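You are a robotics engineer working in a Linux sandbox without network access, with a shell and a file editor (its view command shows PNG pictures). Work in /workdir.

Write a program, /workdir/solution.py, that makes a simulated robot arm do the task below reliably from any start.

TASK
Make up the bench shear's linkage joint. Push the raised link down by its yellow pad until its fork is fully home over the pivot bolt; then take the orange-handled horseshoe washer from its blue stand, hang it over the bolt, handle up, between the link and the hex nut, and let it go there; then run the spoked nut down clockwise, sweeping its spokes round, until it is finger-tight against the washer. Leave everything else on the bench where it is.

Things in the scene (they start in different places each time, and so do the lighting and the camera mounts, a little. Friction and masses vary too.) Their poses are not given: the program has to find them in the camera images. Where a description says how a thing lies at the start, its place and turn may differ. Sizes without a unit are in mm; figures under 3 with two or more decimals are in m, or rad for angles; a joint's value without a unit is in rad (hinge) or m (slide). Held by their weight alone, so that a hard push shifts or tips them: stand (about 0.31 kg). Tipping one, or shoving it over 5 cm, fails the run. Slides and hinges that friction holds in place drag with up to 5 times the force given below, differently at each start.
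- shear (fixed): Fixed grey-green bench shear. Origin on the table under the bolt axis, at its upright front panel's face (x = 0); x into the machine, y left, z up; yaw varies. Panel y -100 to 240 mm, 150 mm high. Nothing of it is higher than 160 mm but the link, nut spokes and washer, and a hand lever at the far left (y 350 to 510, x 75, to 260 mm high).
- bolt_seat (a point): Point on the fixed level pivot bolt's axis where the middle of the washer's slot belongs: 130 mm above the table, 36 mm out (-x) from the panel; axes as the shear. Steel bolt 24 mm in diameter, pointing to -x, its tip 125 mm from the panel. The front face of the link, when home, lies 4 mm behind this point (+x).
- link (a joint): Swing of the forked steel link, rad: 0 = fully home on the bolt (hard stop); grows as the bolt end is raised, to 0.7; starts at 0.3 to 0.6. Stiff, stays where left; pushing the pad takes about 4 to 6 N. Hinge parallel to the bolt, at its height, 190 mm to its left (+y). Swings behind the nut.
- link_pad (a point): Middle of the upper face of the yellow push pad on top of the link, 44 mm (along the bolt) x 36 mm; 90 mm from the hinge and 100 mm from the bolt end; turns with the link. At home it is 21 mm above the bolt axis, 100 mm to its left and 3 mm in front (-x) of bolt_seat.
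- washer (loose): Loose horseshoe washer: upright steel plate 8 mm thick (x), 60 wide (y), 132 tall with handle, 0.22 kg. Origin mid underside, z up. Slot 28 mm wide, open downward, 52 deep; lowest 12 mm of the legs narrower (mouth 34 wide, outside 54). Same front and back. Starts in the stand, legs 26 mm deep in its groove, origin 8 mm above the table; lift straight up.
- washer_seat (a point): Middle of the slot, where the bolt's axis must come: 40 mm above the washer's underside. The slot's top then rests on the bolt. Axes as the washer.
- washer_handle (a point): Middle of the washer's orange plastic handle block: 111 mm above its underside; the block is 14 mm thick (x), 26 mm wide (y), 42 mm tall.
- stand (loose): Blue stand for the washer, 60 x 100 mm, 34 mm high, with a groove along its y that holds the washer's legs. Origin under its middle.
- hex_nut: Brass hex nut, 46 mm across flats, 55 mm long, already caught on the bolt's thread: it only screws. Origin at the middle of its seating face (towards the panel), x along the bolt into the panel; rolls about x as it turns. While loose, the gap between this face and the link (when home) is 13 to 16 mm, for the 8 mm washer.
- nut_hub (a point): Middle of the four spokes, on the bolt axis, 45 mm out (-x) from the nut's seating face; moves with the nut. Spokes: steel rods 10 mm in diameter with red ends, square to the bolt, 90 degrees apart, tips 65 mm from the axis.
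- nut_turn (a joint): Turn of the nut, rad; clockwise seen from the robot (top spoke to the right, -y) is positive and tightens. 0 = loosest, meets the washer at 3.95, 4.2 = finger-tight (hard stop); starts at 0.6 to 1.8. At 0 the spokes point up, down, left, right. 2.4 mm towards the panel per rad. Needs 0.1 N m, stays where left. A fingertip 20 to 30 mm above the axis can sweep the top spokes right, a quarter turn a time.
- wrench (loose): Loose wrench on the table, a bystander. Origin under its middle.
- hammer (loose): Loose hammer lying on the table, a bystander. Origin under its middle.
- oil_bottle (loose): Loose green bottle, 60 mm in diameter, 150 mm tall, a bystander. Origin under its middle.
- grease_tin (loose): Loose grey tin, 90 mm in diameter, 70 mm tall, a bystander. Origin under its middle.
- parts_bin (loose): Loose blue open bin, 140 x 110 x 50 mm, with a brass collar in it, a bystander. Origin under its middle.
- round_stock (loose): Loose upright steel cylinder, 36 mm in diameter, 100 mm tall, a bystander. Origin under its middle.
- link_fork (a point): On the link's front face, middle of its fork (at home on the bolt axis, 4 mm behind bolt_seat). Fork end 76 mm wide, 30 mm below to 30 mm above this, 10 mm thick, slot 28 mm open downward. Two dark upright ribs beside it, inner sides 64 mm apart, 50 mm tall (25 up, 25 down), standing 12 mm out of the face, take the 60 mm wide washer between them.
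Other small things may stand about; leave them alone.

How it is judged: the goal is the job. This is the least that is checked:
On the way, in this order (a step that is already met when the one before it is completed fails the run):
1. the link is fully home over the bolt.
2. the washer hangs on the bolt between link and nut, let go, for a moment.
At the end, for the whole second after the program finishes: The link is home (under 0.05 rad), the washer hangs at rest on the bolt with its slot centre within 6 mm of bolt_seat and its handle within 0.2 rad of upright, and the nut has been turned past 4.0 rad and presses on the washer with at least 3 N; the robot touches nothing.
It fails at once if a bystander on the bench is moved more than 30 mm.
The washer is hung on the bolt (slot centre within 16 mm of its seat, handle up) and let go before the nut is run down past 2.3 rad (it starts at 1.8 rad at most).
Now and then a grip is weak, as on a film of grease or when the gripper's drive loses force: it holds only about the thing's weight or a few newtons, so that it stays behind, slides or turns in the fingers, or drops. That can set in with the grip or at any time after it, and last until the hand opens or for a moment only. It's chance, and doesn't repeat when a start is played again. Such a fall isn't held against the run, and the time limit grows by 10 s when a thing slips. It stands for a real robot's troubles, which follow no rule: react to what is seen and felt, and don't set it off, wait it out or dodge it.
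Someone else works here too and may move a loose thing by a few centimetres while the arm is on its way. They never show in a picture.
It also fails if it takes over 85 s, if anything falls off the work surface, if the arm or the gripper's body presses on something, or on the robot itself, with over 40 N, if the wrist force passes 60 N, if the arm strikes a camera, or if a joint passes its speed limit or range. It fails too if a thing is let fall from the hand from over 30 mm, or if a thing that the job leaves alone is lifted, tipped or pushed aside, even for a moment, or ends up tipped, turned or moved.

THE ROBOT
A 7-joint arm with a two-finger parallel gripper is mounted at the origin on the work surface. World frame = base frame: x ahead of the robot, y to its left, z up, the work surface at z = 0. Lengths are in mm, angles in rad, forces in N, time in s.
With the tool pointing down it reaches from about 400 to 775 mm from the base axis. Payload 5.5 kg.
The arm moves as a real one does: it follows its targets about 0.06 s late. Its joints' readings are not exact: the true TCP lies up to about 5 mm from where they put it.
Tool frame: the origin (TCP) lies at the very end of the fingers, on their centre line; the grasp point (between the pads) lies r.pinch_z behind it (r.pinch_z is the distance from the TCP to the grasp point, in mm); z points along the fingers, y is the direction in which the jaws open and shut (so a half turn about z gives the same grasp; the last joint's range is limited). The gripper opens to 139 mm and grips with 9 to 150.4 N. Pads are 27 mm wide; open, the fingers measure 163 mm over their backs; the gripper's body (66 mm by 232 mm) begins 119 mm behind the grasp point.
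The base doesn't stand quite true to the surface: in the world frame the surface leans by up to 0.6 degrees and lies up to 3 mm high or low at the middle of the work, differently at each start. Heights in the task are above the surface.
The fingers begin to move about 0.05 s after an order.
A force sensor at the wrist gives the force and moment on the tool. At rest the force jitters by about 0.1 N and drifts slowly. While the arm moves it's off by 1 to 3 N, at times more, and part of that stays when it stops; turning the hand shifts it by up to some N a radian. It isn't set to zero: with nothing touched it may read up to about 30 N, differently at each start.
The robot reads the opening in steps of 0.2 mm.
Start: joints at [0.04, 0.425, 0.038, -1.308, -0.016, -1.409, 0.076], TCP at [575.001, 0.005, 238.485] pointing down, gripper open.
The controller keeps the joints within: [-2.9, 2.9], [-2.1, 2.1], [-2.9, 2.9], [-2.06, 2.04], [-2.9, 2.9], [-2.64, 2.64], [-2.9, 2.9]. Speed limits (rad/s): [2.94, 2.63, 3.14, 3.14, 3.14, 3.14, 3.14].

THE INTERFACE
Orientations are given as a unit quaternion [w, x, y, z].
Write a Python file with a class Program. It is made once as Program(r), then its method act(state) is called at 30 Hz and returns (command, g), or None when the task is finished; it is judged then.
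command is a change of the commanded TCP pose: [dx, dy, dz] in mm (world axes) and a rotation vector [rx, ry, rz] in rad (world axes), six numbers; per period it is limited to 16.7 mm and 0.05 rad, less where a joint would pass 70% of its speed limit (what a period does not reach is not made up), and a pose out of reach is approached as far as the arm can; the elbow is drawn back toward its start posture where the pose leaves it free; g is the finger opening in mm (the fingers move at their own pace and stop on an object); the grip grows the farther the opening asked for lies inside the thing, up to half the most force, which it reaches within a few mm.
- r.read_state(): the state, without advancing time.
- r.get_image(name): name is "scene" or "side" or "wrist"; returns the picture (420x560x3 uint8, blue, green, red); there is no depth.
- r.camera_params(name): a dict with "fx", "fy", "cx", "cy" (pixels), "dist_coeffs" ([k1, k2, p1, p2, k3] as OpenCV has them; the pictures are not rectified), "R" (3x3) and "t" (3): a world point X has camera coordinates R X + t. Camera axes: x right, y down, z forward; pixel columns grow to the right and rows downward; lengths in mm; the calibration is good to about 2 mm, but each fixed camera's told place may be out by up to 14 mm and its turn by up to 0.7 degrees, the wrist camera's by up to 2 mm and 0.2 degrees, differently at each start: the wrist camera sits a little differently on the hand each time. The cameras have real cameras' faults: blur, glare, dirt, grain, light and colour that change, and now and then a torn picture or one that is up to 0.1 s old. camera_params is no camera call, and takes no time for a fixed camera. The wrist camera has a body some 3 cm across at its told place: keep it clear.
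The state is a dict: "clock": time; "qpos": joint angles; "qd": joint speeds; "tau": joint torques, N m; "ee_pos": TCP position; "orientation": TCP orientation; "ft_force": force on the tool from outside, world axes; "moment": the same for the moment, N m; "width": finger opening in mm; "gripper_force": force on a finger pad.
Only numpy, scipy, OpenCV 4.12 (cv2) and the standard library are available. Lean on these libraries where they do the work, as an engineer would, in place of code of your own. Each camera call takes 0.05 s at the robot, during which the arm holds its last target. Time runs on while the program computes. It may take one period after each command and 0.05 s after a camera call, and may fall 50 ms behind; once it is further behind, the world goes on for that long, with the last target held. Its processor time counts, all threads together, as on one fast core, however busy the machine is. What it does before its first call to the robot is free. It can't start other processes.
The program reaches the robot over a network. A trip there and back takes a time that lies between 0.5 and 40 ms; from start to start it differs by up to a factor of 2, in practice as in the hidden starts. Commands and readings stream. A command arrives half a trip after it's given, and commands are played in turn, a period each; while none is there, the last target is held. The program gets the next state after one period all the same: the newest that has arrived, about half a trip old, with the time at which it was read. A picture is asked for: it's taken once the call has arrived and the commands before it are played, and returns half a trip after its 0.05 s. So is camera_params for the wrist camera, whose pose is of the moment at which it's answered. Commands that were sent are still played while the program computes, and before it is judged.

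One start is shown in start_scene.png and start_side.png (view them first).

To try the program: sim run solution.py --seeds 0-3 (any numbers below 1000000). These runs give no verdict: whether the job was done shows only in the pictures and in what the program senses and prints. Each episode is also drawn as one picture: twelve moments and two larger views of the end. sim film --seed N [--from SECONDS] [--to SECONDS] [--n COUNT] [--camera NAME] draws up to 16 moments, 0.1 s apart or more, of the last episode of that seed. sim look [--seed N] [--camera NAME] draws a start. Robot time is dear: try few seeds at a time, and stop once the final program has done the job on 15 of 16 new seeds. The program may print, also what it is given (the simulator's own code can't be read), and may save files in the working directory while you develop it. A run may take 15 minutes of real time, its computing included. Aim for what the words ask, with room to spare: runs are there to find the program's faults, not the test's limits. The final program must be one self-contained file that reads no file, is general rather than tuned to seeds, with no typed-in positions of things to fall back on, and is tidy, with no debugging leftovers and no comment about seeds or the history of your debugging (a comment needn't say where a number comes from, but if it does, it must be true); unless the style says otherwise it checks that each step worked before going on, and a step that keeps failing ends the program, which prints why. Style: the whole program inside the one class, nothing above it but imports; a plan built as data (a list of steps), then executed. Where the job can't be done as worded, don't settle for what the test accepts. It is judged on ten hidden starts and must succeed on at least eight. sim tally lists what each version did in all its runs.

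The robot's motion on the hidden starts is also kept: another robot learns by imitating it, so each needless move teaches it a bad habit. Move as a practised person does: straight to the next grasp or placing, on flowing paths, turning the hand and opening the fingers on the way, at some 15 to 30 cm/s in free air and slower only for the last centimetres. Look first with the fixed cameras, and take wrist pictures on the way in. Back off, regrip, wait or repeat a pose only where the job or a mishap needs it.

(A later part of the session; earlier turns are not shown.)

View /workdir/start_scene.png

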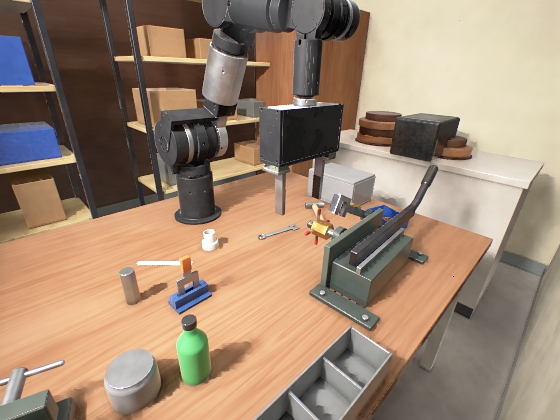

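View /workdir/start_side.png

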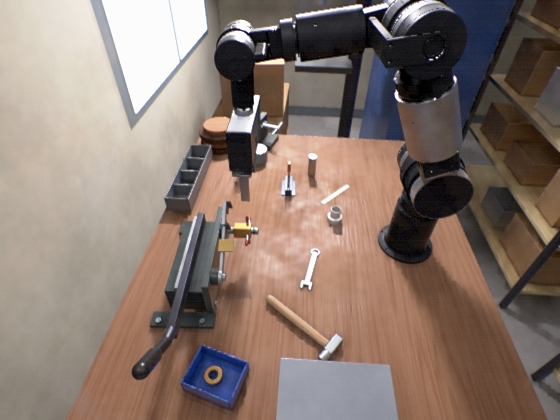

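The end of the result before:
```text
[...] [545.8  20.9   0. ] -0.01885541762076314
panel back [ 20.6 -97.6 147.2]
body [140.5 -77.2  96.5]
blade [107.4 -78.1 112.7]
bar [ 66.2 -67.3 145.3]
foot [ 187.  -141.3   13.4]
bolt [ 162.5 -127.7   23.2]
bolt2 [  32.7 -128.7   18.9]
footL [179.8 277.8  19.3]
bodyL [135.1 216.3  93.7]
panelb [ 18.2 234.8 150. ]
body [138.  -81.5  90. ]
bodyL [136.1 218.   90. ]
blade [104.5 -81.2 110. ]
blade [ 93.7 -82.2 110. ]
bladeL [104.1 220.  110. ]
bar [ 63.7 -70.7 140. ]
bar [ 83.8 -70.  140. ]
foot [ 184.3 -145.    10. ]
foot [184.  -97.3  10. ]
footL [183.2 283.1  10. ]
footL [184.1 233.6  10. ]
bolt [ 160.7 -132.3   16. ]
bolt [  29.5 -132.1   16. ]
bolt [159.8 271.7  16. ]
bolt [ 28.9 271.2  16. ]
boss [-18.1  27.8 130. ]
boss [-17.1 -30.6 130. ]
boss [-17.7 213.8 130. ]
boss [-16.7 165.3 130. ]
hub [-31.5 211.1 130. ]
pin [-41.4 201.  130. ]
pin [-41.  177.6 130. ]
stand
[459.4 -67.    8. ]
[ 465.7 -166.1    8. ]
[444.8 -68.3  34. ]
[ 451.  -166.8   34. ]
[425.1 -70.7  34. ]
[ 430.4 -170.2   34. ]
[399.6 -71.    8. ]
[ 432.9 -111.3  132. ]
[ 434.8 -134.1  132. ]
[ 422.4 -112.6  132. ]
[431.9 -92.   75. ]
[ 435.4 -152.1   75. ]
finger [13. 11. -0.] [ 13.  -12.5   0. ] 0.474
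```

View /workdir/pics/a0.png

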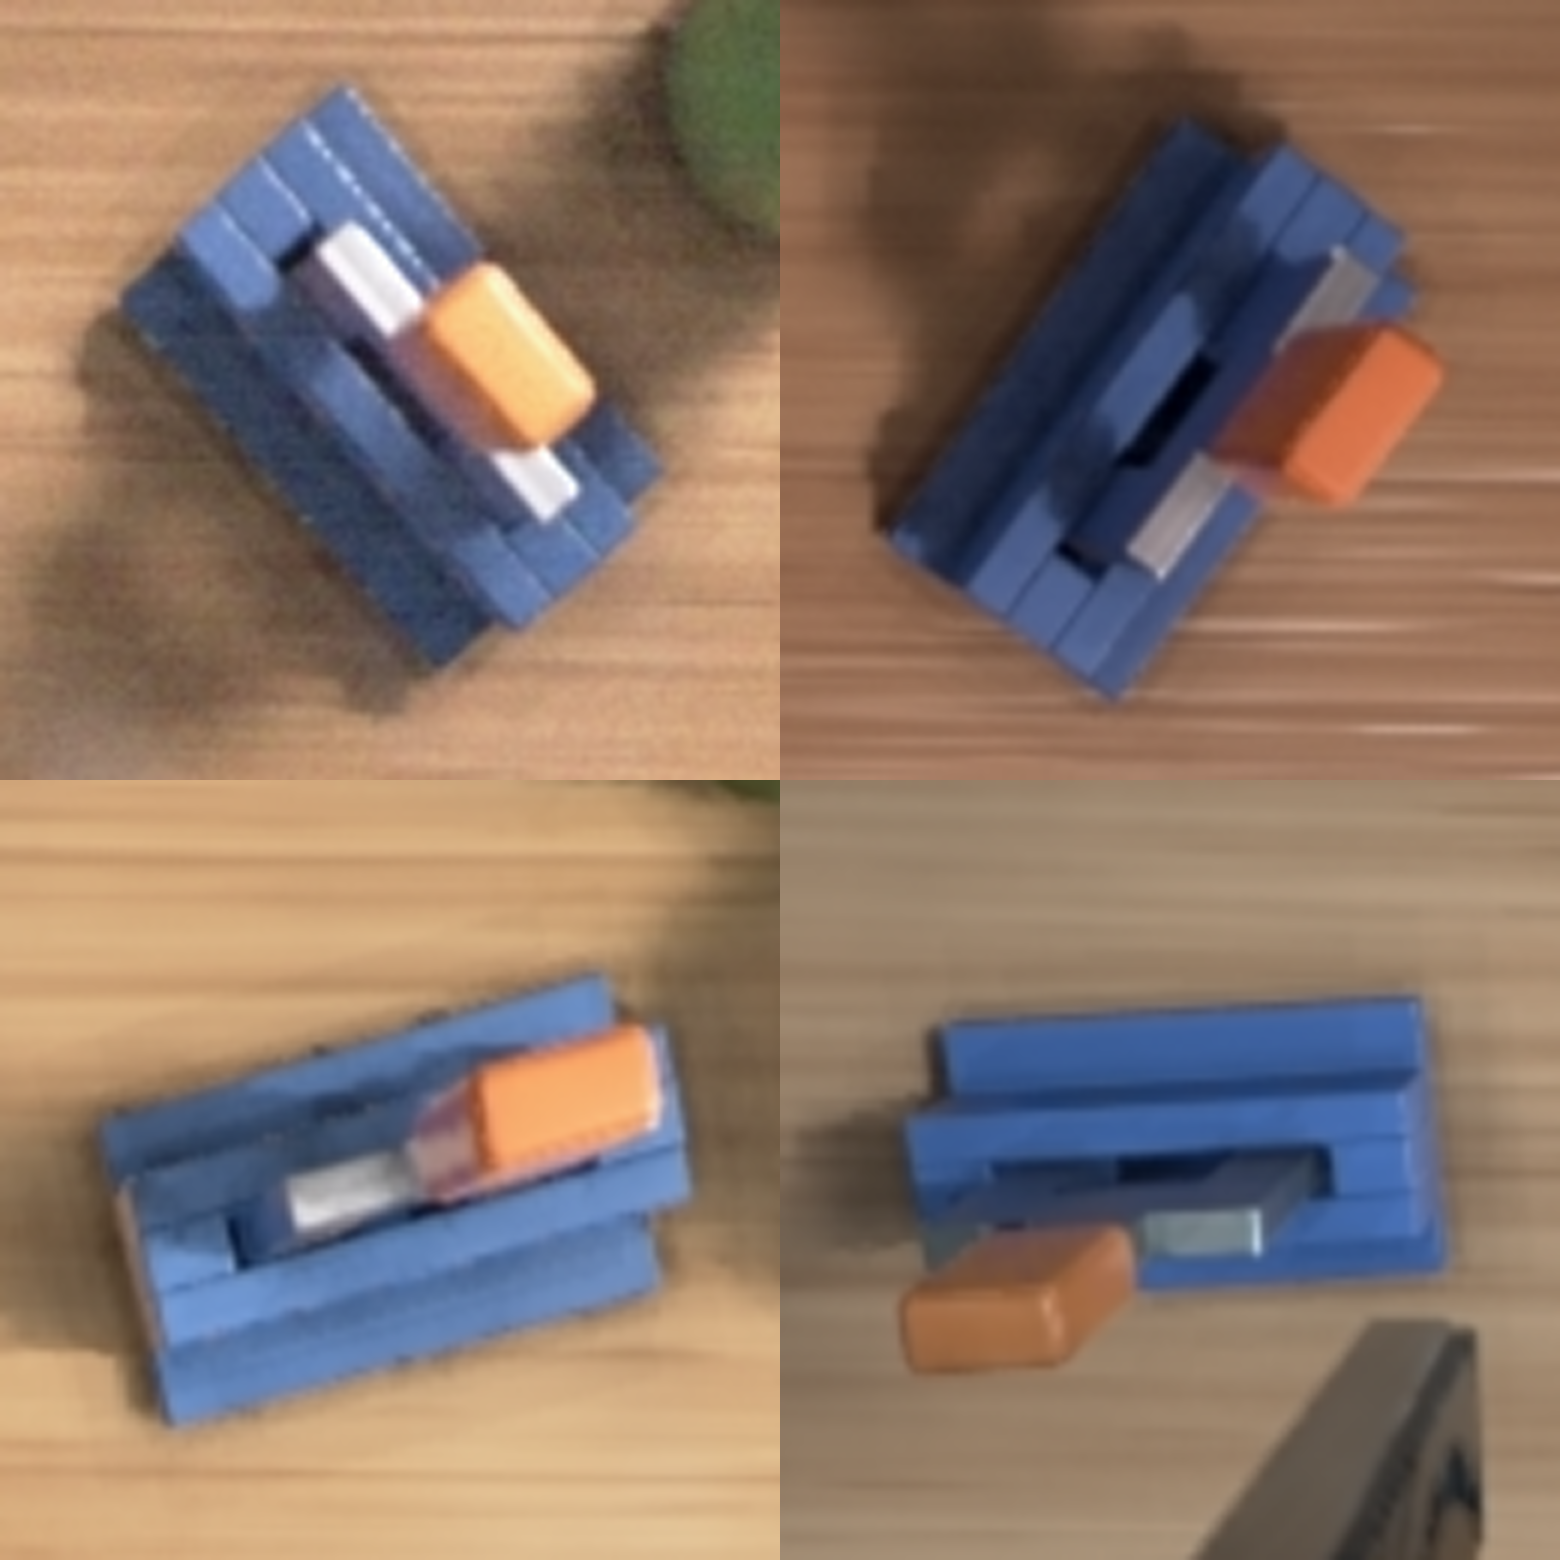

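```bash
cd /workdir; cat > vis.py <<'E'
import cv2
import numpy as np
from scipy.spatial.transform import Rotation


class Vision:
    # ------------------------------------------------------------------ shapes
    @staticmethod
    def turn(axis, angle):
        """Rotation matrix about coordinate axis 0, 1 or 2."""
        return cv2.Rodrigues(np.eye(3)[axis] * float(angle))[0]

    @staticmethod
    def box(x0, x1, y0, y1, z0, z1):
        """A prism: its two end polygons, and whether its mantle is round."""
        ring = np.array([(x0, y0), (x1, y0), (x1, y1), (x0, y1)], float)
        return np.c_[ring, [z0] * 4], np.c_[ring, [z1] * 4], False

    @staticmethod
    def rod(a, b, radius, sides=16, phase=0.0):
        a, b = np.array(a, float), np.array(b, float)
        w = (b - a) / np.linalg.norm(b - a)
        u = np.cross(w, [0, 0, 1] if abs(w[2]) < 0.9 else [1, 0, 0])
        u /= np.linalg.norm(u)
        angles = phase + np.arange(sides) * 2 * np.pi / sides
        ring = radius * (np.outer(np.cos(angles), u) + np.outer(np.sin(angles), np.cross(w, u)))
        return a + ring, b + ring, sides > 6

    @staticmethod
    def build(bodies, frames, spacing):
        """Edge samples and bounding planes of rigid bodies, each a list of prisms."""
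        rows, planes = [], []
        for body, prisms in enumerate(bodies):
            for a, b, round_mantle in prisms:
                n, centre = len(a), (a + b).mean(0) / 2
                on_face = np.vstack([a, a[0], b[0]])
                axis = b.mean(0) - a.mean(0)
                normals = np.vstack([np.cross(np.roll(a, -1, 0) - a, b - a), axis, axis])
                normals *= np.sign(((on_face - centre) * normals).sum(1))[:, None]
                normals /= np.linalg.norm(normals, axis=1)[:, None]
                for i in range(n):
                    j = (i + 1) % n
                    for p, q, f, g, sharp in ((a[i], a[j], i, n, True), (b[i], b[j], i, n + 1, True),
                                              (a[j], b[j], i, j, not round_mantle)):
                        length = np.linalg.norm(q - p)
                        count = max(1, round(length / spacing))
                        rows += [np.r_[p + (q - p) * (k + 0.5) / count, (q - p) / length, normals[f], normals[g],
                                       sharp, body, len(planes), min(1, length / spacing)] for k in range(count)]
                planes.append((body, normals, (normals * on_face).sum(1)))
        rows = np.array(rows)
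        return dict(point=rows[:, :3], tangent=rows[:, 3:6], faces=rows[:, 6:12].reshape(-1, 2, 3), sharp=rows[:, 12] > 0,
                    body=rows[:, 13].astype(int), solid=rows[:, 14].astype(int), weight=rows[:, 15], planes=planes, frames=frames)

    def shear_parts(self, D={}):
        g = lambda k, v: D.get(k, v)
        box, rod = self.box, self.rod
        machine = [box(0, g('pb', 20), -100, 240, 0, 150), box(20, g('bx', 140), g('by0', -80), g('by1', 220), 0, g('bz', 90)),
                   box(g('lx0', 94), g('lx1', 106), g('by0', -80), g('by1', 220), g('bz', 90), g('lz', 110)),
                   box(g('rx0', 65), g('rx1', 85), g('ry0', -70), 350, g('rz0', 100), g('rz', 140)),
                   box(g('fx0', 5), g('fx1', 185), g('f0', -145), g('f1', -95), 0, g('fz', 10)), box(g('fx0', 5), g('fx1', 185), g('f2', 235), g('f3', 285), 0, g('fz', 10)),
                   rod((g('box', -20), 0, 130), (0, 0, 130), g('bor', 29)), rod((g('hbx', -20), 190, 130), (0, 190, 130), g('hbr', 24)),
                   rod((g('tip', -125), 0, 130), (-20, 0, 130), g('br', 12))]
        machine += [rod((x, y, 10), (x, y, g('sz', 16)), g('sr', 9), 8) for x in (g('sx0', 30), g('sx1', 160)) for y in (g('sy0', -131), g('sy1', 271))]
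        link = [box(g('p0', -61), g('p1', -17), g('p2', -108), g('p3', -72), g('padz', 13), g('p4', 21)), box(-32, -22, -152, 0, -g('lw', 12), g('lw', 12)),
                box(g('k0', -32), g('k1', -22), g('k2', -228), g('k3', -152), -30, g('k4', 30)),
                box(g('r0', -44), -32, -228, -222, -25, 25), box(g('r0', -44), -32, -158, -152, -25, 25)]
        nut = [rod((g('n0', -55), 0, 0), (g('n1', 0), 0, 0), g('nr', 26.6), 6, g('nph', 0))]
        for y, z in ((0, 1), (1, 0), (0, -1), (-1, 0)):
            d = np.array([0, y, z])
            h = np.array([g('hub', -45), 0, 0])
            nut += [rod(h + 23 * d, h + g('red', 45) * d, g('spr', 5), 8), rod(h + g('red', 45) * d, h + g('spt', 64) * d, g('rr', 5.5), 8)]
        return [machine, link, nut]

    def base_frame(self, p, pivot):
        """Pose from (x, y, z, yaw, lean about x, lean about y); it leans about the pivot."""
        yaw = self.turn(2, p[3])
        R = cv2.Rodrigues(np.array([p[4], p[5], 0.0]))[0] @ yaw
        return R, p[:3] + (yaw - R) @ pivot

    def shear_frames(self, p):
        """p: base pose, link angle, nut turn."""
        R, t = self.base_frame(p, np.array([-36, 0, 130.0]))
        face = -40 - 2.4 * (3.95 - p[7])
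        return [(R, t), (R @ self.turn(0, -p[6]), t + R @ [0, 190, 130]), (R @ self.turn(0, p[7]), t + R @ [face, 0, 130])]

    # ------------------------------------------------------------------ pictures
    @staticmethod
    def make_view(image, cam):
        K = np.array([[cam["fx"], 0, cam["cx"]], [0, cam["fy"], cam["cy"]], [0, 0, 1]])
        image = cv2.undistort(image, K, np.asarray(cam["dist_coeffs"], float))
        smooth = cv2.GaussianBlur(np.sqrt(image.astype(np.float32) + 8), (0, 0), 0.8)
        R, t = np.asarray(cam["R"], float), np.asarray(cam["t"], float)
        free = np.zeros(image.shape[:2], np.uint8)
        free[5:-5, 6:-6] = 1
        return dict(image=image, smooth=smooth, P=K @ np.c_[R, t], eye=-R.T @ t, free=free)

    @staticmethod
    def project(view, X):
        h = X @ view["P"][:, :3].T + view["P"][:, 3]
        return h[..., :2] / np.maximum(h[..., 2:], 1)

    @staticmethod
    def lookup(image, uv):
        uv = uv.astype(np.float32)
        out = cv2.remap(image, uv.reshape(len(uv), -1, 2), None, cv2.INTER_LINEAR)
        return out.reshape(uv.shape[:-1] + image.shape[2:])

    @staticmethod
    def posed(model, p, index):
        """World positions and directions of some of a model's edge samples."""
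        frames = model["frames"](p)
        R, t = (np.array(part)[model["body"][index]] for part in zip(*frames))
        return np.einsum("nij,nj->ni", R, model["point"][index]) + t, np.einsum("nij,nj->ni", R, model["tangent"][index])

    def visible(self, model, p, view):
        """Indices of the edge samples that the camera can see."""
        frames = model["frames"](p)
        eyes = np.array([R.T @ (view["eye"] - t) for R, t in frames])
        facing = np.einsum("nfk,nk->nf", model["faces"], eyes[model["body"]] - model["point"]) > 0
        index = np.flatnonzero(np.where(model["sharp"], facing.any(1), facing[:, 0] != facing[:, 1]))
        X = self.posed(model, p, index)[0]
        keep = self.lookup(view["free"], self.project(view, X)) > 0
        index, X = index[keep], X[keep]
        seen = np.ones(len(X), bool)
        local = [(X - t) @ R for R, t in frames]
        for solid, (body, normals, offsets) in enumerate(model["planes"]):
            at_point = normals @ local[body].T - offsets[:, None] - 0.2
            slope = (normals @ eyes[body] - offsets)[:, None] - at_point
            cross = -at_point / np.where(slope == 0, 1e-9, slope)
            enter, leave = np.where(slope < 0, cross, 0).max(0), np.where(slope >= 0, cross, 1).min(0)
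            seen &= (enter >= leave) | (model["solid"][index] == solid)
        return index[seen]

    def edge_maps(self, view, slack):
        """Edge strength in eight directions, spread over `slack` pixels, less its local mean."""
        gx, gy = (cv2.Sobel(view["smooth"], cv2.CV_32F, dx, 1 - dx, scale=1 / 8) for dx in (1, 0))
        total = lambda a: cv2.blur(cv2.transform(a, np.ones((1, 3))), (3, 3))
        c, s = total(gx * gx - gy * gy), total(2 * gx * gy)
        energy = np.hypot(c, s) + 1e-6
        strength = energy / (energy + 0.15 + 4 * np.median(energy[::4, ::4])) * view["free"]
        maps = []
        for k in range(8):
            aligned = np.maximum(-(c * np.float32(np.cos(k * np.pi / 4)) + s * np.float32(np.sin(k * np.pi / 4))) / energy, 0)
            m = cv2.blur(cv2.dilate(strength * aligned ** 3, np.ones((slack, slack))), (slack, slack))
            maps.append((m - cv2.blur(m, (8 * slack + 1, 8 * slack + 1))) * view["free"])
        return np.array(maps)

    def match(self, view, maps, X, T):
        """Edge strength under samples X with directions T."""
        uv = self.project(view, X)
        d = self.project(view, X + T) - uv
        k = np.rint(np.arctan2(d[..., 1], d[..., 0]) * (8 / np.pi)).astype(int) % 8
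        uv = np.rint(uv).astype(int)
        return maps[k, uv[..., 1].clip(0, maps.shape[1] - 1), uv[..., 0].clip(0, maps.shape[2] - 1)]

    def scan(self, model, p, view, slack, xs, ys, yaws, samples=110):
        """Match of the model's first body at each (yaw, x, y) of a grid."""
        maps = self.edge_maps(view, slack)
        shifts = np.stack(np.meshgrid(xs, ys, [0], indexing="ij"), -1).astype(np.float32)
        open_view = dict(view, P=view["P"].astype(np.float32))
        scores = []
        for yaw in yaws:
            q = np.r_[np.mean(xs), np.mean(ys), p[2], yaw, p[4:]]
            if len(scores) % 5 == 0:
                index = self.visible(model, q, dict(view, P=np.zeros((3, 4)) + [[0,0,0,20],[0,0,0,20],[0,0,0,1]]))
                index = index[(model["body"][index] == 0) & (model["weight"][index] > 0.9)]
                index = index[np.linspace(0, len(index) - 1, samples).astype(int)]
            q[:2] = 0
            X, T = self.posed(model, q, index)
            scores.append(self.match(open_view, maps, X.astype(np.float32) + shifts, T.astype(np.float32)).mean(-1))
        return np.array(scores)

    def edges(self, view, uv, normal, reach):
        """Offset along `normal` to the most likely edge near each pixel, and how clear that edge is."""
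        steps = np.arange(-np.ceil(reach * 1.5) - 1, np.ceil(reach * 1.5) + 1.1, 0.5)
        line = uv[:, None] + steps[:, None] * normal[:, None]
        side = (normal[:, ::-1] * [1, -1])[:, None]
        profile = sum(self.lookup(view["smooth"], line + k * side) for k in (-1.5, 0, 1.5)) / 3
        slope = np.linalg.norm(profile[:, 2:] - profile[:, :-2], axis=2)
        before, here, after = slope[:, :-2], slope[:, 1:-1], slope[:, 2:]
        clear = here ** 2 / (here ** 2 + 0.25) * ((here >= before) & (here > after))
        best = (clear * here ** 0.3 * np.exp(-0.5 * (steps[2:-2] / reach) ** 2)).argmax(1)
        at = np.arange(len(uv)), best
        fine = (before[at] - after[at]) / np.minimum(before[at] + after[at] - 2 * here[at], -1e-6) / 4
        return steps[2:-2][best] + fine.clip(-0.5, 0.5), clear[at]

    def fit(self, model, p, views, spread, reaches=(6, 4, 3, 2, 1.5, 1.5)):
        """Pull the model's edges onto the pictures' edges. `spread` is how far each parameter may be out.
        Returns the parameters and the share of edge samples that found an edge."""
        start, p, spread = np.array(p, float), np.array(p, float), np.array(spread, float)
        basis = np.diag(spread)[spread > 0]
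        shift = np.zeros(len(basis))
        indices = [self.visible(model, p, view) for view in views]
        if min(map(len, indices)) < 8:
            return p, 0.0
        for reach in reaches:
            J, offset, clear, weight = [], [], [], []
            for view, index in zip(views, indices):
                X, T = self.posed(model, p, index)
                uv = self.project(view, X)
                along = self.project(view, X + T) - uv
                length = np.linalg.norm(along, axis=1) + 1e-9
                normal = along[:, ::-1] * [1, -1] / length[:, None]
                found = self.edges(view, uv, normal, reach)
                moved = np.array([self.project(view, self.posed(model, p + 1e-3 * b, index)[0]) for b in basis])
                J.append(((moved - uv) * normal).sum(2).T * 1e3)
                offset.append(found[0])
                clear.append(found[1])
                weight.append(model["weight"][index] * length / length.max())
            J, offset, clear, weight = map(np.concatenate, (J, offset, clear, weight))
            step = np.zeros(len(basis))
            for _ in range(4):
                w = 0.3 * weight * clear / (1 + ((offset - J @ step) / (0.45 * reach)) ** 2) ** 2
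                step = np.linalg.solve(J.T @ (w[:, None] * J) + np.eye(len(basis)), J.T @ (w * offset) - shift)
            shift += step
            p = start + shift @ basis
        return p, float(np.average(clear * (np.abs(offset - J @ step) < 1), weights=weight))

    def cover(self, view, ee, Rt, width):
        for s in (1, -1):
            a, b, _ = self.box(-16, 16, s * (width / 2 - 2), s * (width / 2 + 15), -130, 2)
            uv = self.project(view, np.vstack([a, b]) @ Rt.T + ee)
            cv2.fillConvexPoly(view["free"], cv2.convexHull(uv.astype(np.int32)), 0)
        view["free"][280:] = 0
E
cat > t1.py <<'E'
import pickle,glob,time,cv2,numpy as np
from vis import *
from scipy.ndimage import maximum_filter
np.set_printoptions(precision=3,suppress=True,linewidth=150)
V=Vision();M=V.build(V.shear_parts(),V.shear_frames,7);print(len(M['point']))
def wv(im,c,st):
    v=V.make_view(im,c);V.cover(v,st['ee_pos'],Rotation.from_quat(st['orientation'],scalar_first=True).as_matrix(),st['width']);return v
def draw(v,M,p,k=2):
    im=cv2.resize(v['image'],None,fx=k,fy=k,interpolation=cv2.INTER_CUBIC)
    for u in V.project(v,V.posed(M,p,V.visible(M,p,v))[0]): cv2.circle(im,tuple((((u+.5)*k-.5)*16).astype(int)),14,(0,255,0),-1,cv2.LINE_AA,4)
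    return im
if __name__=='__main__':
  ims=[];res={}
  for f in sorted(glob.glob('d/p2*.pkl')+glob.glob('d/start*.pkl')):
    d=pickle.load(open(f,'rb'));t=time.process_time()
    vs=[V.make_view(*d['scene']),V.make_view(*d['side']),wv(*d['wrist'],d['st'])]
    xs=np.arange(450,851,14.);ys=np.arange(-300,301,14.);yw=np.arange(-.72,.73,.06)
    p=np.array([0,0,0,0,0,0,.45,1.2])
    S=[V.scan(M,p,v,s,xs,ys,yw) for v,s in zip(vs[:2],(3,3))]
    print(f,time.process_time()-t)
    for s in S+[sum(maximum_filter(s,(1,3,3))+s for s in S)]:
        i=np.unravel_index(s.argmax(),s.shape);s2=s.copy();s2[max(0,i[0]-3):i[0]+4,max(0,i[1]-3):i[1]+4,max(0,i[2]-3):i[2]+4]=0
        print('  ',xs[i[1]],ys[i[2]],round(yw[i[0]],2),s.max().round(3),s2.max().round(3))
    p[[0,1,3]]=xs[i[1]],ys[i[2]],yw[i[0]]
    v=vs[2];xs=p[0]+np.arange(-36,37,4.);ys=p[1]+np.arange(-36,37,4.);yw=p[3]+np.arange(-.1,.11,.025)
    s=V.scan(M,p,v,3,xs,ys,yw,300);i=np.unravel_index(s.argmax(),s.shape);p[[0,1,3]]=xs[i[1]],ys[i[2]],yw[i[0]];print('  w',p,s.max())
    p,q=V.fit(M,p,[v],[10,10,3,.05,.007,.007,0,0]);print('  ',p,q,time.process_time()-t)
    ims.append(draw(v,M,p,1)[:300]);res[f]=p
  pickle.dump(res,open('d/res.pk','wb'))
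  cv2.imwrite('pics/a.png',np.vstack([np.hstack(ims[i:i+2]) for i in range(0,10,2)]))
E
export OMP_NUM_THREADS=1 OPENBLAS_NUM_THREADS=1; python3 t1.py
```

View /workdir/pics/a.png

```text
2616
d/p2_123845.pkl 2.5046456569999997
   618.0 22.0 0.12 0.197 0.095
   632.0 22.0 0.18 0.167 0.103
   618.0 22.0 0.12 0.691 0.35
  w [626.     6.     0.     0.12   0.     0.     0.45   1.2 ] 0.243357
   [627.839   3.235   1.763   0.137   0.006  -0.002   0.45    1.2  ] 0.5477976689069237 2.9833921570000004
d/p2_126092.pkl 1.9910039509999997
   590.0 -34.0 0.18 0.277 0.109
   604.0 -34.0 0.18 0.194 0.108
   590.0 -34.0 0.18 0.842 0.39
  w [594.    -46.      0.      0.155   0.      0.      0.45    1.2  ] 0.29763404
   [593.761 -45.663   0.939   0.156   0.      0.      0.45    1.2  ] 0.4246252126128473 2.3910508000000004
d/p2_126138.pkl 1.9641960750000003
   674.0 120.0 0.24 0.186 0.096
   688.0 120.0 0.24 0.177 0.095
   688.0 120.0 0.24 0.622 0.29
  w [676.     96.      0.      0.215   0.      0.      0.45    1.2  ] 0.120313056
   [675.768  98.363   1.095   0.217  -0.002  -0.001   0.45    1.2  ] 0.33707826226153875 2.35530421
d/p2_126218.pkl 1.9478264920000008
   632.0 134.0 0.18 0.2 0.1
   646.0 134.0 0.18 0.194 0.097
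   646.0 134.0 0.18 0.732 0.331
  w [642.   130.     0.     0.13   0.     0.     0.45   1.2 ] 0.1603641
   [642.392 129.499   0.028   0.143   0.      0.      0.45    1.2  ] 0.3319686487270832 2.313983996000001
d/p2_126341.pkl 1.980018642000001
   576.0 148.0 0.06 0.241 0.098
   590.0 148.0 0.06 0.168 0.089
   576.0 148.0 0.06 0.719 0.292
  w [596.    132.      0.      0.035   0.      0.      0.45    1.2  ] 0.21533304
   [595.177 132.839  -0.88    0.034  -0.002   0.003   0.45    1.2  ] 0.5113421719983867 2.392170119000001
d/p2_126696.pkl 2.1033079400000005
   548.0 22.0 0.0 0.252 0.102
   548.0 22.0 0.0 0.145 0.099
   548.0 22.0 0.0 0.794 0.344
  w [544.     22.      0.     -0.025   0.      0.      0.45    1.2  ] 0.27864045
   [544.7    21.825  -0.888  -0.014   0.002  -0.001   0.45    1.2  ] 0.5485155439077577 2.5000957449999994
d/start_1799215868383.pkl 2.007949302
   674.0 120.0 0.24 0.186 0.096
   688.0 120.0 0.24 0.177 0.095
   688.0 120.0 0.24 0.622 0.29
  w [676.     96.      0.      0.215   0.      0.      0.45    1.2  ] 0.120313056
   [675.768  98.363   1.095   0.217  -0.002  -0.001   0.45    1.2  ] 0.33707826226153875 2.410297901
d/start_1799215869238.pkl 1.970826682000002
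   562.0 -48.0 -0.36 0.237 0.137
   576.0 -48.0 -0.3 0.153 0.097
   562.0 -48.0 -0.36 0.748 0.433
  w [582.   -64.     0.    -0.36   0.     0.     0.45   1.2 ] 0.24250956
   [580.92  -66.9    -0.467  -0.356   0.001   0.005   0.45    1.2  ] 0.33964043760583784 2.378555255000002
d/start_1799215869421.pkl 1.989488068
   604.0 -6.0 0.36 0.232 0.116
   590.0 -6.0 0.36 0.159 0.089
   604.0 -6.0 0.36 0.684 0.376
  w [596.     -6.      0.      0.335   0.      0.      0.45    1.2  ] 0.2500574
   [596.794  -8.17    1.188   0.344  -0.001  -0.      0.45    1.2  ] 0.38574959026790234 2.3821211390000023
d/start_1799215869447.pkl 1.9389119249999993
   548.0 22.0 0.0 0.252 0.102
   548.0 22.0 0.0 0.145 0.099
   548.0 22.0 0.0 0.794 0.344
  w [544.     22.      0.     -0.025   0.      0.      0.45    1.2  ] 0.27864045
   [544.7    21.825  -0.888  -0.014   0.002  -0.001   0.45    1.2  ] 0.5485155439077577 2.3281414979999973
```

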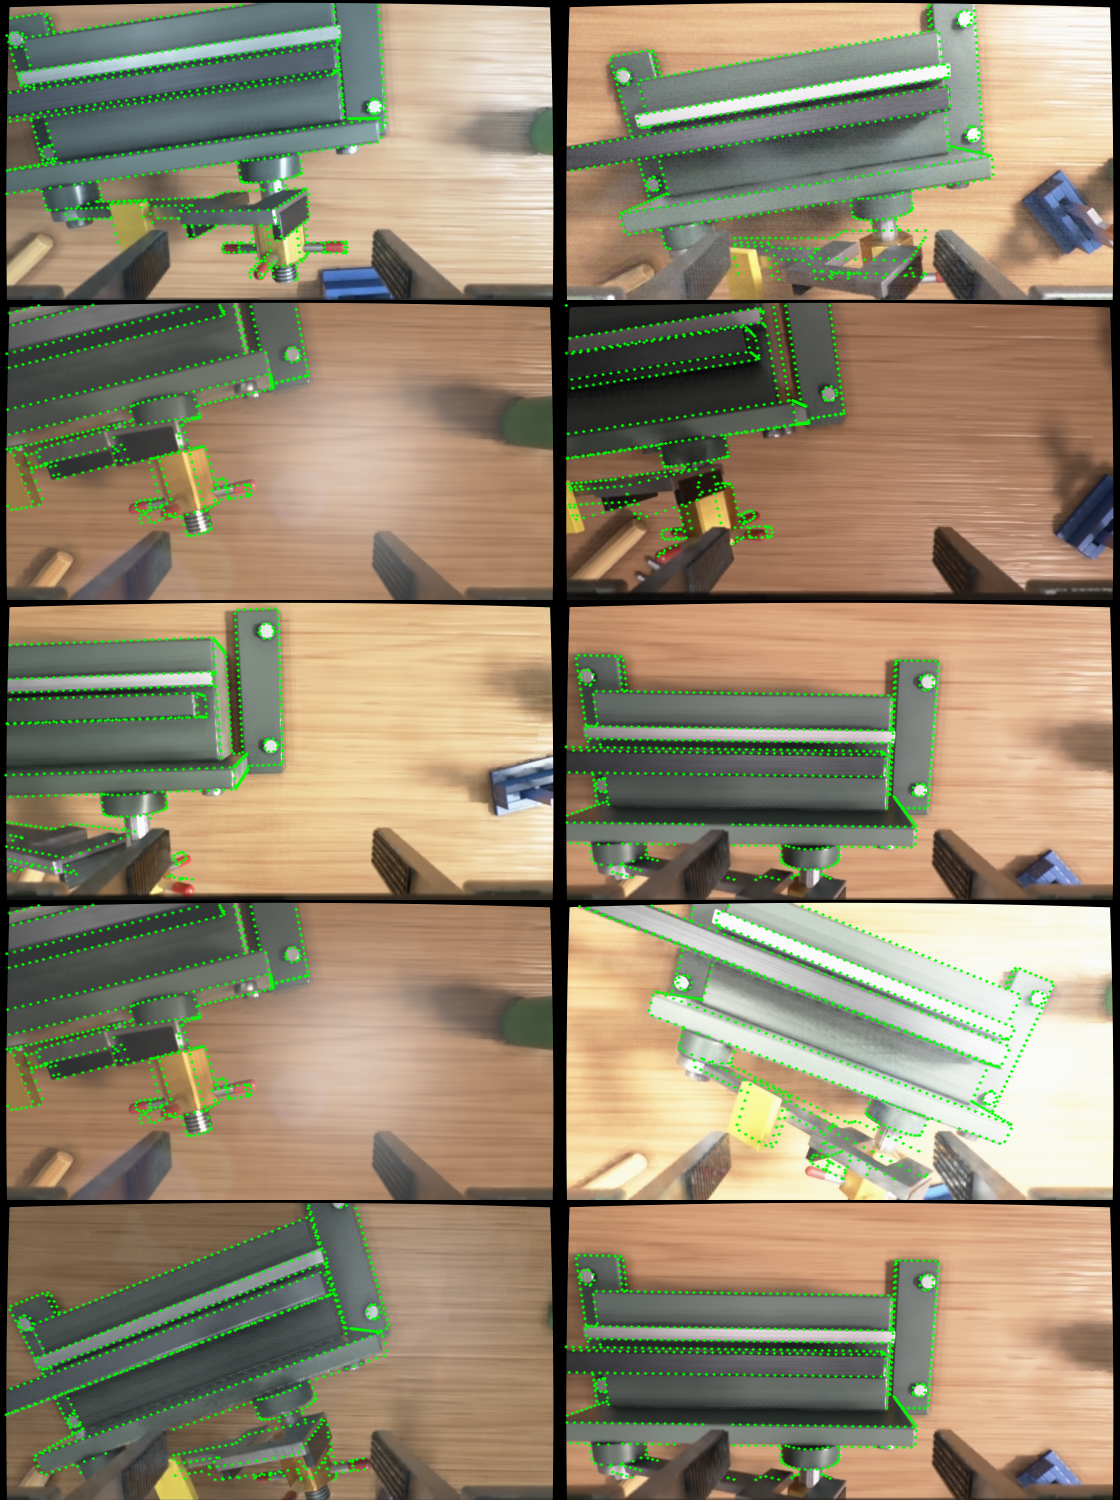

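```bash
cd /workdir; cat > t2.py <<'E'
from t1 import *
import re
res=pickle.load(open('d/res.pk','rb'))
src=open('vis.py').read();D={k:float(v) for k,v in re.findall(r"g\('(\w+)', (-?[\d.]+)\)",src)}
for k in ['nph','rz0','fx0']: D.pop(k)
def ang(M,p,v,i,vals,body):
    maps=V.edge_maps(v,3);sc=[]
    for a in vals:
        p=p.copy();p[i]=a;ix=V.visible(M,p,v);ix=ix[M['body'][ix]==body];sc.append((V.match(v,maps,*V.posed(M,p,ix))*M['weight'][ix]).sum())
    return vals[np.argmax(sc)],np.array(sc)
items=[]
for f in sorted(glob.glob('d/p2*.pkl')):
    d=pickle.load(open(f,'rb'));p=res[f]
    vs=[wv(*x) for x in d['views'][:3]]+[wv(*d['wrist'],d['st'])]
    p,_=V.fit(M,p,vs[1:2],[10,10,3,.05,.007,.007,0,0])
    p[6],s=ang(M,p,vs[1],6,np.arange(.25,.66,.025),1);print(s.round())
    p[7],s=ang(M,p,vs[1],7,np.arange(.5,1.95,.07),2);print(s.round())
    for v in vs:
        q,c=V.fit(M,p,[v],[10,10,3,.05,.007,.007,.05,.1]);print(q,c);items.append([v,q])
keys=list(D);sp=np.array([10,10,3,.05,.007,.007,.05,.1])
fixed={'k0','k1','p0','p1','p4','p2','p3','hub','n1','k2','k3','k4','tip','br','r0','n0'}
def refine(keys):
  global M
  for it,reach in enumerate([3,2.5,2,1.5,1.5]):
    M=V.build(V.shear_parts(D),V.shear_frames,7.03);Ms=[V.build(V.shear_parts({**D,k:D[k]+1e-4}),V.shear_frames,7.03) for k in keys]
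    H=np.eye(len(keys))*.3;b=np.zeros(len(keys))
    for itm in items:
        v,q=itm;q[4:6]*=.5;q,c=V.fit(M,q,[v],sp,(2,1.5));itm[1]=q
        ix=V.visible(M,q,v);X,T=V.posed(M,q,ix);uv=V.project(v,X);al=V.project(v,X+T)-uv;L=np.linalg.norm(al,axis=1);n=al[:,::-1]*[1,-1]/L[:,None]
        o,c=V.edges(v,uv,n,reach);w=c*M['weight'][ix]*L/L.max()/(1+(o/(.6*reach))**2)**2
        Jd=np.array([((V.project(v,V.posed(m,q,ix)[0])-uv)*n).sum(1)*1e4 for m in Ms]).T
        Jp=np.array([((V.project(v,V.posed(M,q+e*1e-3,ix)[0])-uv)*n).sum(1)*1e3 for e in np.diag(sp)]).T
        A=np.linalg.inv(Jp.T@(w[:,None]*Jp)+np.eye(8)*3);B=Jd.T@(w[:,None]*Jp)
        H+=Jd.T@(w[:,None]*Jd)-B@A@B.T;b+=Jd.T@(w*o)-B@A@Jp.T@(w*o)
    for k,s in zip(keys,np.linalg.solve(H,b)): D[k]+=s
  print({k:round(float(D[k]),1) for k in keys})
refine([k for k in keys if k not in fixed])
M=V.build(V.shear_parts(D),V.shear_frames,7.03)
for v,q in items: print(q)
cv2.imwrite('pics/a.png',np.vstack([draw(*items[i][:1],M,items[i][1],3)[:900] for i in (1,2)]))
refine(keys)
E
export OMP_NUM_THREADS=1 OPENBLAS_NUM_THREADS=1; time python3 t2.py
```

View /workdir/pics/a.png

```text
2616
[30. 30. 31. 32. 38. 43. 51. 56. 58. 53. 47. 39. 36. 29. 27. 25. 21.]
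[10. 13. 15. 17. 18. 19. 18. 18. 18. 19. 21. 24. 20. 19. 14. 16. 19. 19. 20. 18. 15.]
[626.923   3.391   1.546   0.136   0.006  -0.003   0.443   1.26 ] 0.5903881850054546
[627.13    2.757   2.588   0.137   0.006  -0.003   0.444   1.261] 0.4986788340851973
[628.927   3.874   2.578   0.136   0.005  -0.004   0.445   1.261] 0.6110941539686888
[627.653   3.592   2.483   0.137   0.005  -0.002   0.443   1.257] 0.5764192357460102
[ 6.  7.  6.  9. 17. 17. 16. 15. 15. 18. 25. 30. 37. 44. 41. 34. 20.]
[ 2.  6.  5.  5.  6.  8. 11. 13. 13. 12. 13. 16. 15. 18. 15. 12. 10.  7.  6.  8. 10.]
[593.122 -45.354   1.191   0.153  -0.005   0.004   0.59    1.38 ] 0.5392153400522021
[593.282 -46.093   2.071   0.153  -0.004   0.003   0.583   1.391] 0.5606238417855542
[596.243 -44.703   1.544   0.155  -0.005   0.003   0.598   1.439] 0.5654524466709978
[593.737 -45.366   1.68    0.156  -0.002   0.001   0.599   1.412] 0.47453093009588687
[ 9.  9. 10. 12. 17. 23. 32. 40. 46. 37. 25. 16. 14. 10. 10. 10. 12.]
[ 6.  7.  9. 15. 14. 14. 15. 17. 18. 18. 19. 18. 13. 11.  9.  8. 10.  9. 14. 13. 13.]
[675.685  97.829   1.937   0.217  -0.006  -0.006   0.462   1.143] 0.41330505901566505
[675.405  97.763   0.614   0.215  -0.005  -0.004   0.458   1.112] 0.31520434982724077
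[679.604 100.983   1.075   0.216  -0.006  -0.003   0.447   1.168] 0.36178451691169716
[676.014  98.288   0.386   0.219  -0.004  -0.003   0.467   1.164] 0.3741120307900846
[35. 45. 50. 51. 44. 34. 27. 23. 21. 17. 16. 16. 18. 15. 13. 14. 13.]
[21. 20. 17. 13. 15. 17. 19. 21. 23. 22. 19. 20. 22. 27. 27. 27. 27. 19. 19. 18. 17.]
[641.684 128.906  -0.598   0.143   0.     -0.003   0.308   1.543] 0.5538360375352771
[641.524 128.16   -0.504   0.142   0.001  -0.004   0.307   1.532] 0.42240827067362563
[642.437 131.71    0.584   0.137  -0.001  -0.003   0.312   1.519] 0.4242769903140874
[642.053 129.294   0.468   0.143   0.002  -0.004   0.306   1.543] 0.44224649530178456
[18. 17. 16. 18. 20. 22. 27. 32. 40. 44. 36. 24. 19. 17. 14. 11. 11.]
[15. 17. 16.  9.  8.  8. 13. 18. 20. 14. 10.  7. 10. 12. 14. 16. 17. 14. 11.  7.  6.]
[594.851 132.832   0.169   0.033  -0.007   0.005   0.477   1.067] 0.6237801895217628
[595.048 131.18    1.021   0.03   -0.009   0.002   0.48    1.057] 0.572845031893497
[596.304 132.993   0.234   0.026  -0.008   0.003   0.461   1.058] 0.6051329474317971
[595.147 132.867   0.145   0.035  -0.006   0.005   0.479   1.058] 0.5914265919888102
[41. 51. 57. 59. 52. 36. 23. 13.  8.  5.  6.  6.  8.  6.  4.  5.  5.]
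[ 8.  7.  6.  4.  0. -2.  0.  1.  6.  8.  9. 10. 11. 12. 11. 12. 12.  8.  4.  3.  2.]
[544.454  20.99    0.294  -0.015  -0.002  -0.007   0.321   1.627] 0.550635527344488
[543.848  20.398   0.876  -0.017  -0.002  -0.009   0.31    1.604] 0.6283164761525235
[545.378  22.541   1.064  -0.016  -0.001  -0.009   0.307   1.606] 0.6596790670603812
[544.628  21.788  -1.445  -0.014   0.002  -0.007   0.335   1.618] 0.5683124604343182
{'pb': 19.1, 'bx': 139.9, 'by0': -80.5, 'by1': 219.5, 'bz': 92.0, 'lx0': 94.0, 'lx1': 105.7, 'lz': 115.5, 'rx0': 64.9, 'rx1': 83.5, 'ry0': -69.0, 'rz': 151.5, 'fx1': 185.8, 'f0': -144.3, 'f1': -97.3, 'fz': 9.5, 'f2': 236.0, 'f3': 285.4, 'box': -19.5, 'bor': 29.2, 'hbx': -21.2, 'hbr': 23.6, 'sz': 18.2, 'sr': 8.4, 'sx0': 29.9, 'sx1': 160.8, 'sy0': -131.1, 'sy1': 271.6, 'padz': 13.5, 'lw': 12.0, 'nr': 26.1, 'red': 44.1, 'spr': 5.1, 'spt': 62.8, 'rr': 5.4}
[626.713   3.397   0.761   0.134   0.001  -0.003   0.439   1.263]
[626.775   2.563   1.765   0.133   0.002  -0.001   0.437   1.266]
[628.721   3.841   1.84    0.134  -0.001  -0.004   0.435   1.265]
[627.04    3.919   1.482   0.136   0.003  -0.003   0.437   1.262]
[593.057 -45.579   1.777   0.153  -0.004   0.009   0.592   1.37 ]
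[592.992 -46.447   2.169   0.15   -0.003   0.01    0.593   1.384]
[596.007 -45.233   1.349   0.153  -0.005   0.009   0.607   1.437]
[593.476 -45.668   2.872   0.154  -0.003   0.007   0.596   1.384]
[675.934  97.8    -0.196   0.219   0.     -0.002   0.471   1.068]
[675.827  96.418  -1.338   0.219   0.001  -0.004   0.477   1.017]
[679.778  98.229  -2.043   0.218   0.     -0.004   0.476   1.028]
[676.236  98.31   -1.502   0.221   0.     -0.004   0.475   1.044]
[641.499 129.408  -2.448   0.142   0.003  -0.002   0.31    1.542]
[641.041 127.984  -1.73    0.139   0.003  -0.005   0.31    1.519]
[642.365 132.866  -2.822   0.143  -0.001  -0.001   0.308   1.517]
[641.738 129.731  -2.224   0.143   0.004  -0.001   0.313   1.536]
[594.763 133.005  -1.585   0.033  -0.003   0.005   0.482   1.048]
[594.779 131.757  -1.111   0.031  -0.003   0.005   0.483   1.05 ]
[596.118 133.844  -1.3     0.03   -0.002   0.003   0.462   1.05 ]
[594.953 132.886  -0.217   0.034  -0.002   0.007   0.481   1.059]
[544.764  20.849  -1.152  -0.016   0.     -0.003   0.334   1.592]
[544.165  20.159  -2.189  -0.017   0.     -0.008   0.331   1.593]
[545.681  22.01   -1.327  -0.017  -0.003  -0.007   0.325   1.599]
[545.043  21.174  -1.747  -0.015   0.003  -0.003   0.346   1.617]
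{'pb': 18.9, 'bx': 139.8, 'by0': -80.5, 'by1': 219.4, 'bz': 91.7, 'lx0': 93.9, 'lx1': 105.5, 'lz': 115.9, 'rx0': 65.0, 'rx1': 83.4, 'ry0': -68.4, 'rz': 152.6, 'fx1': 185.8, 'f0': -144.0, 'f1': -97.7, 'fz': 9.6, 'f2': 236.1, 'f3': 285.4, 'box': -19.5, 'bor': 29.3, 'hbx': -22.4, 'hbr': 23.5, 'tip': -123.1, 'br': 12.1, 'sz': 16.0, 'sr': 8.4, 'sx0': 29.9, 'sx1': 161.3, 'sy0': -131.6, 'sy1': 272.8, 'p0': -60.9, 'p1': -17.0, 'p2': -107.2, 'p3': -72.7, 'padz': 12.4, 'p4': 21.2, 'lw': 11.9, 'k0': -31.8, 'k1': -22.1, 'k2': -227.3, 'k3': -152.9, 'k4': 30.1, 'r0': -43.5, 'n0': -54.4, 'n1': -0.5, 'nr': 26.2, 'hub': -45.0, 'red': 44.1, 'spr': 5.1, 'spt': 62.1, 'rr': 5.4}

real	1m45.331s
user	1m43.588s
sys	0m1.158s
```

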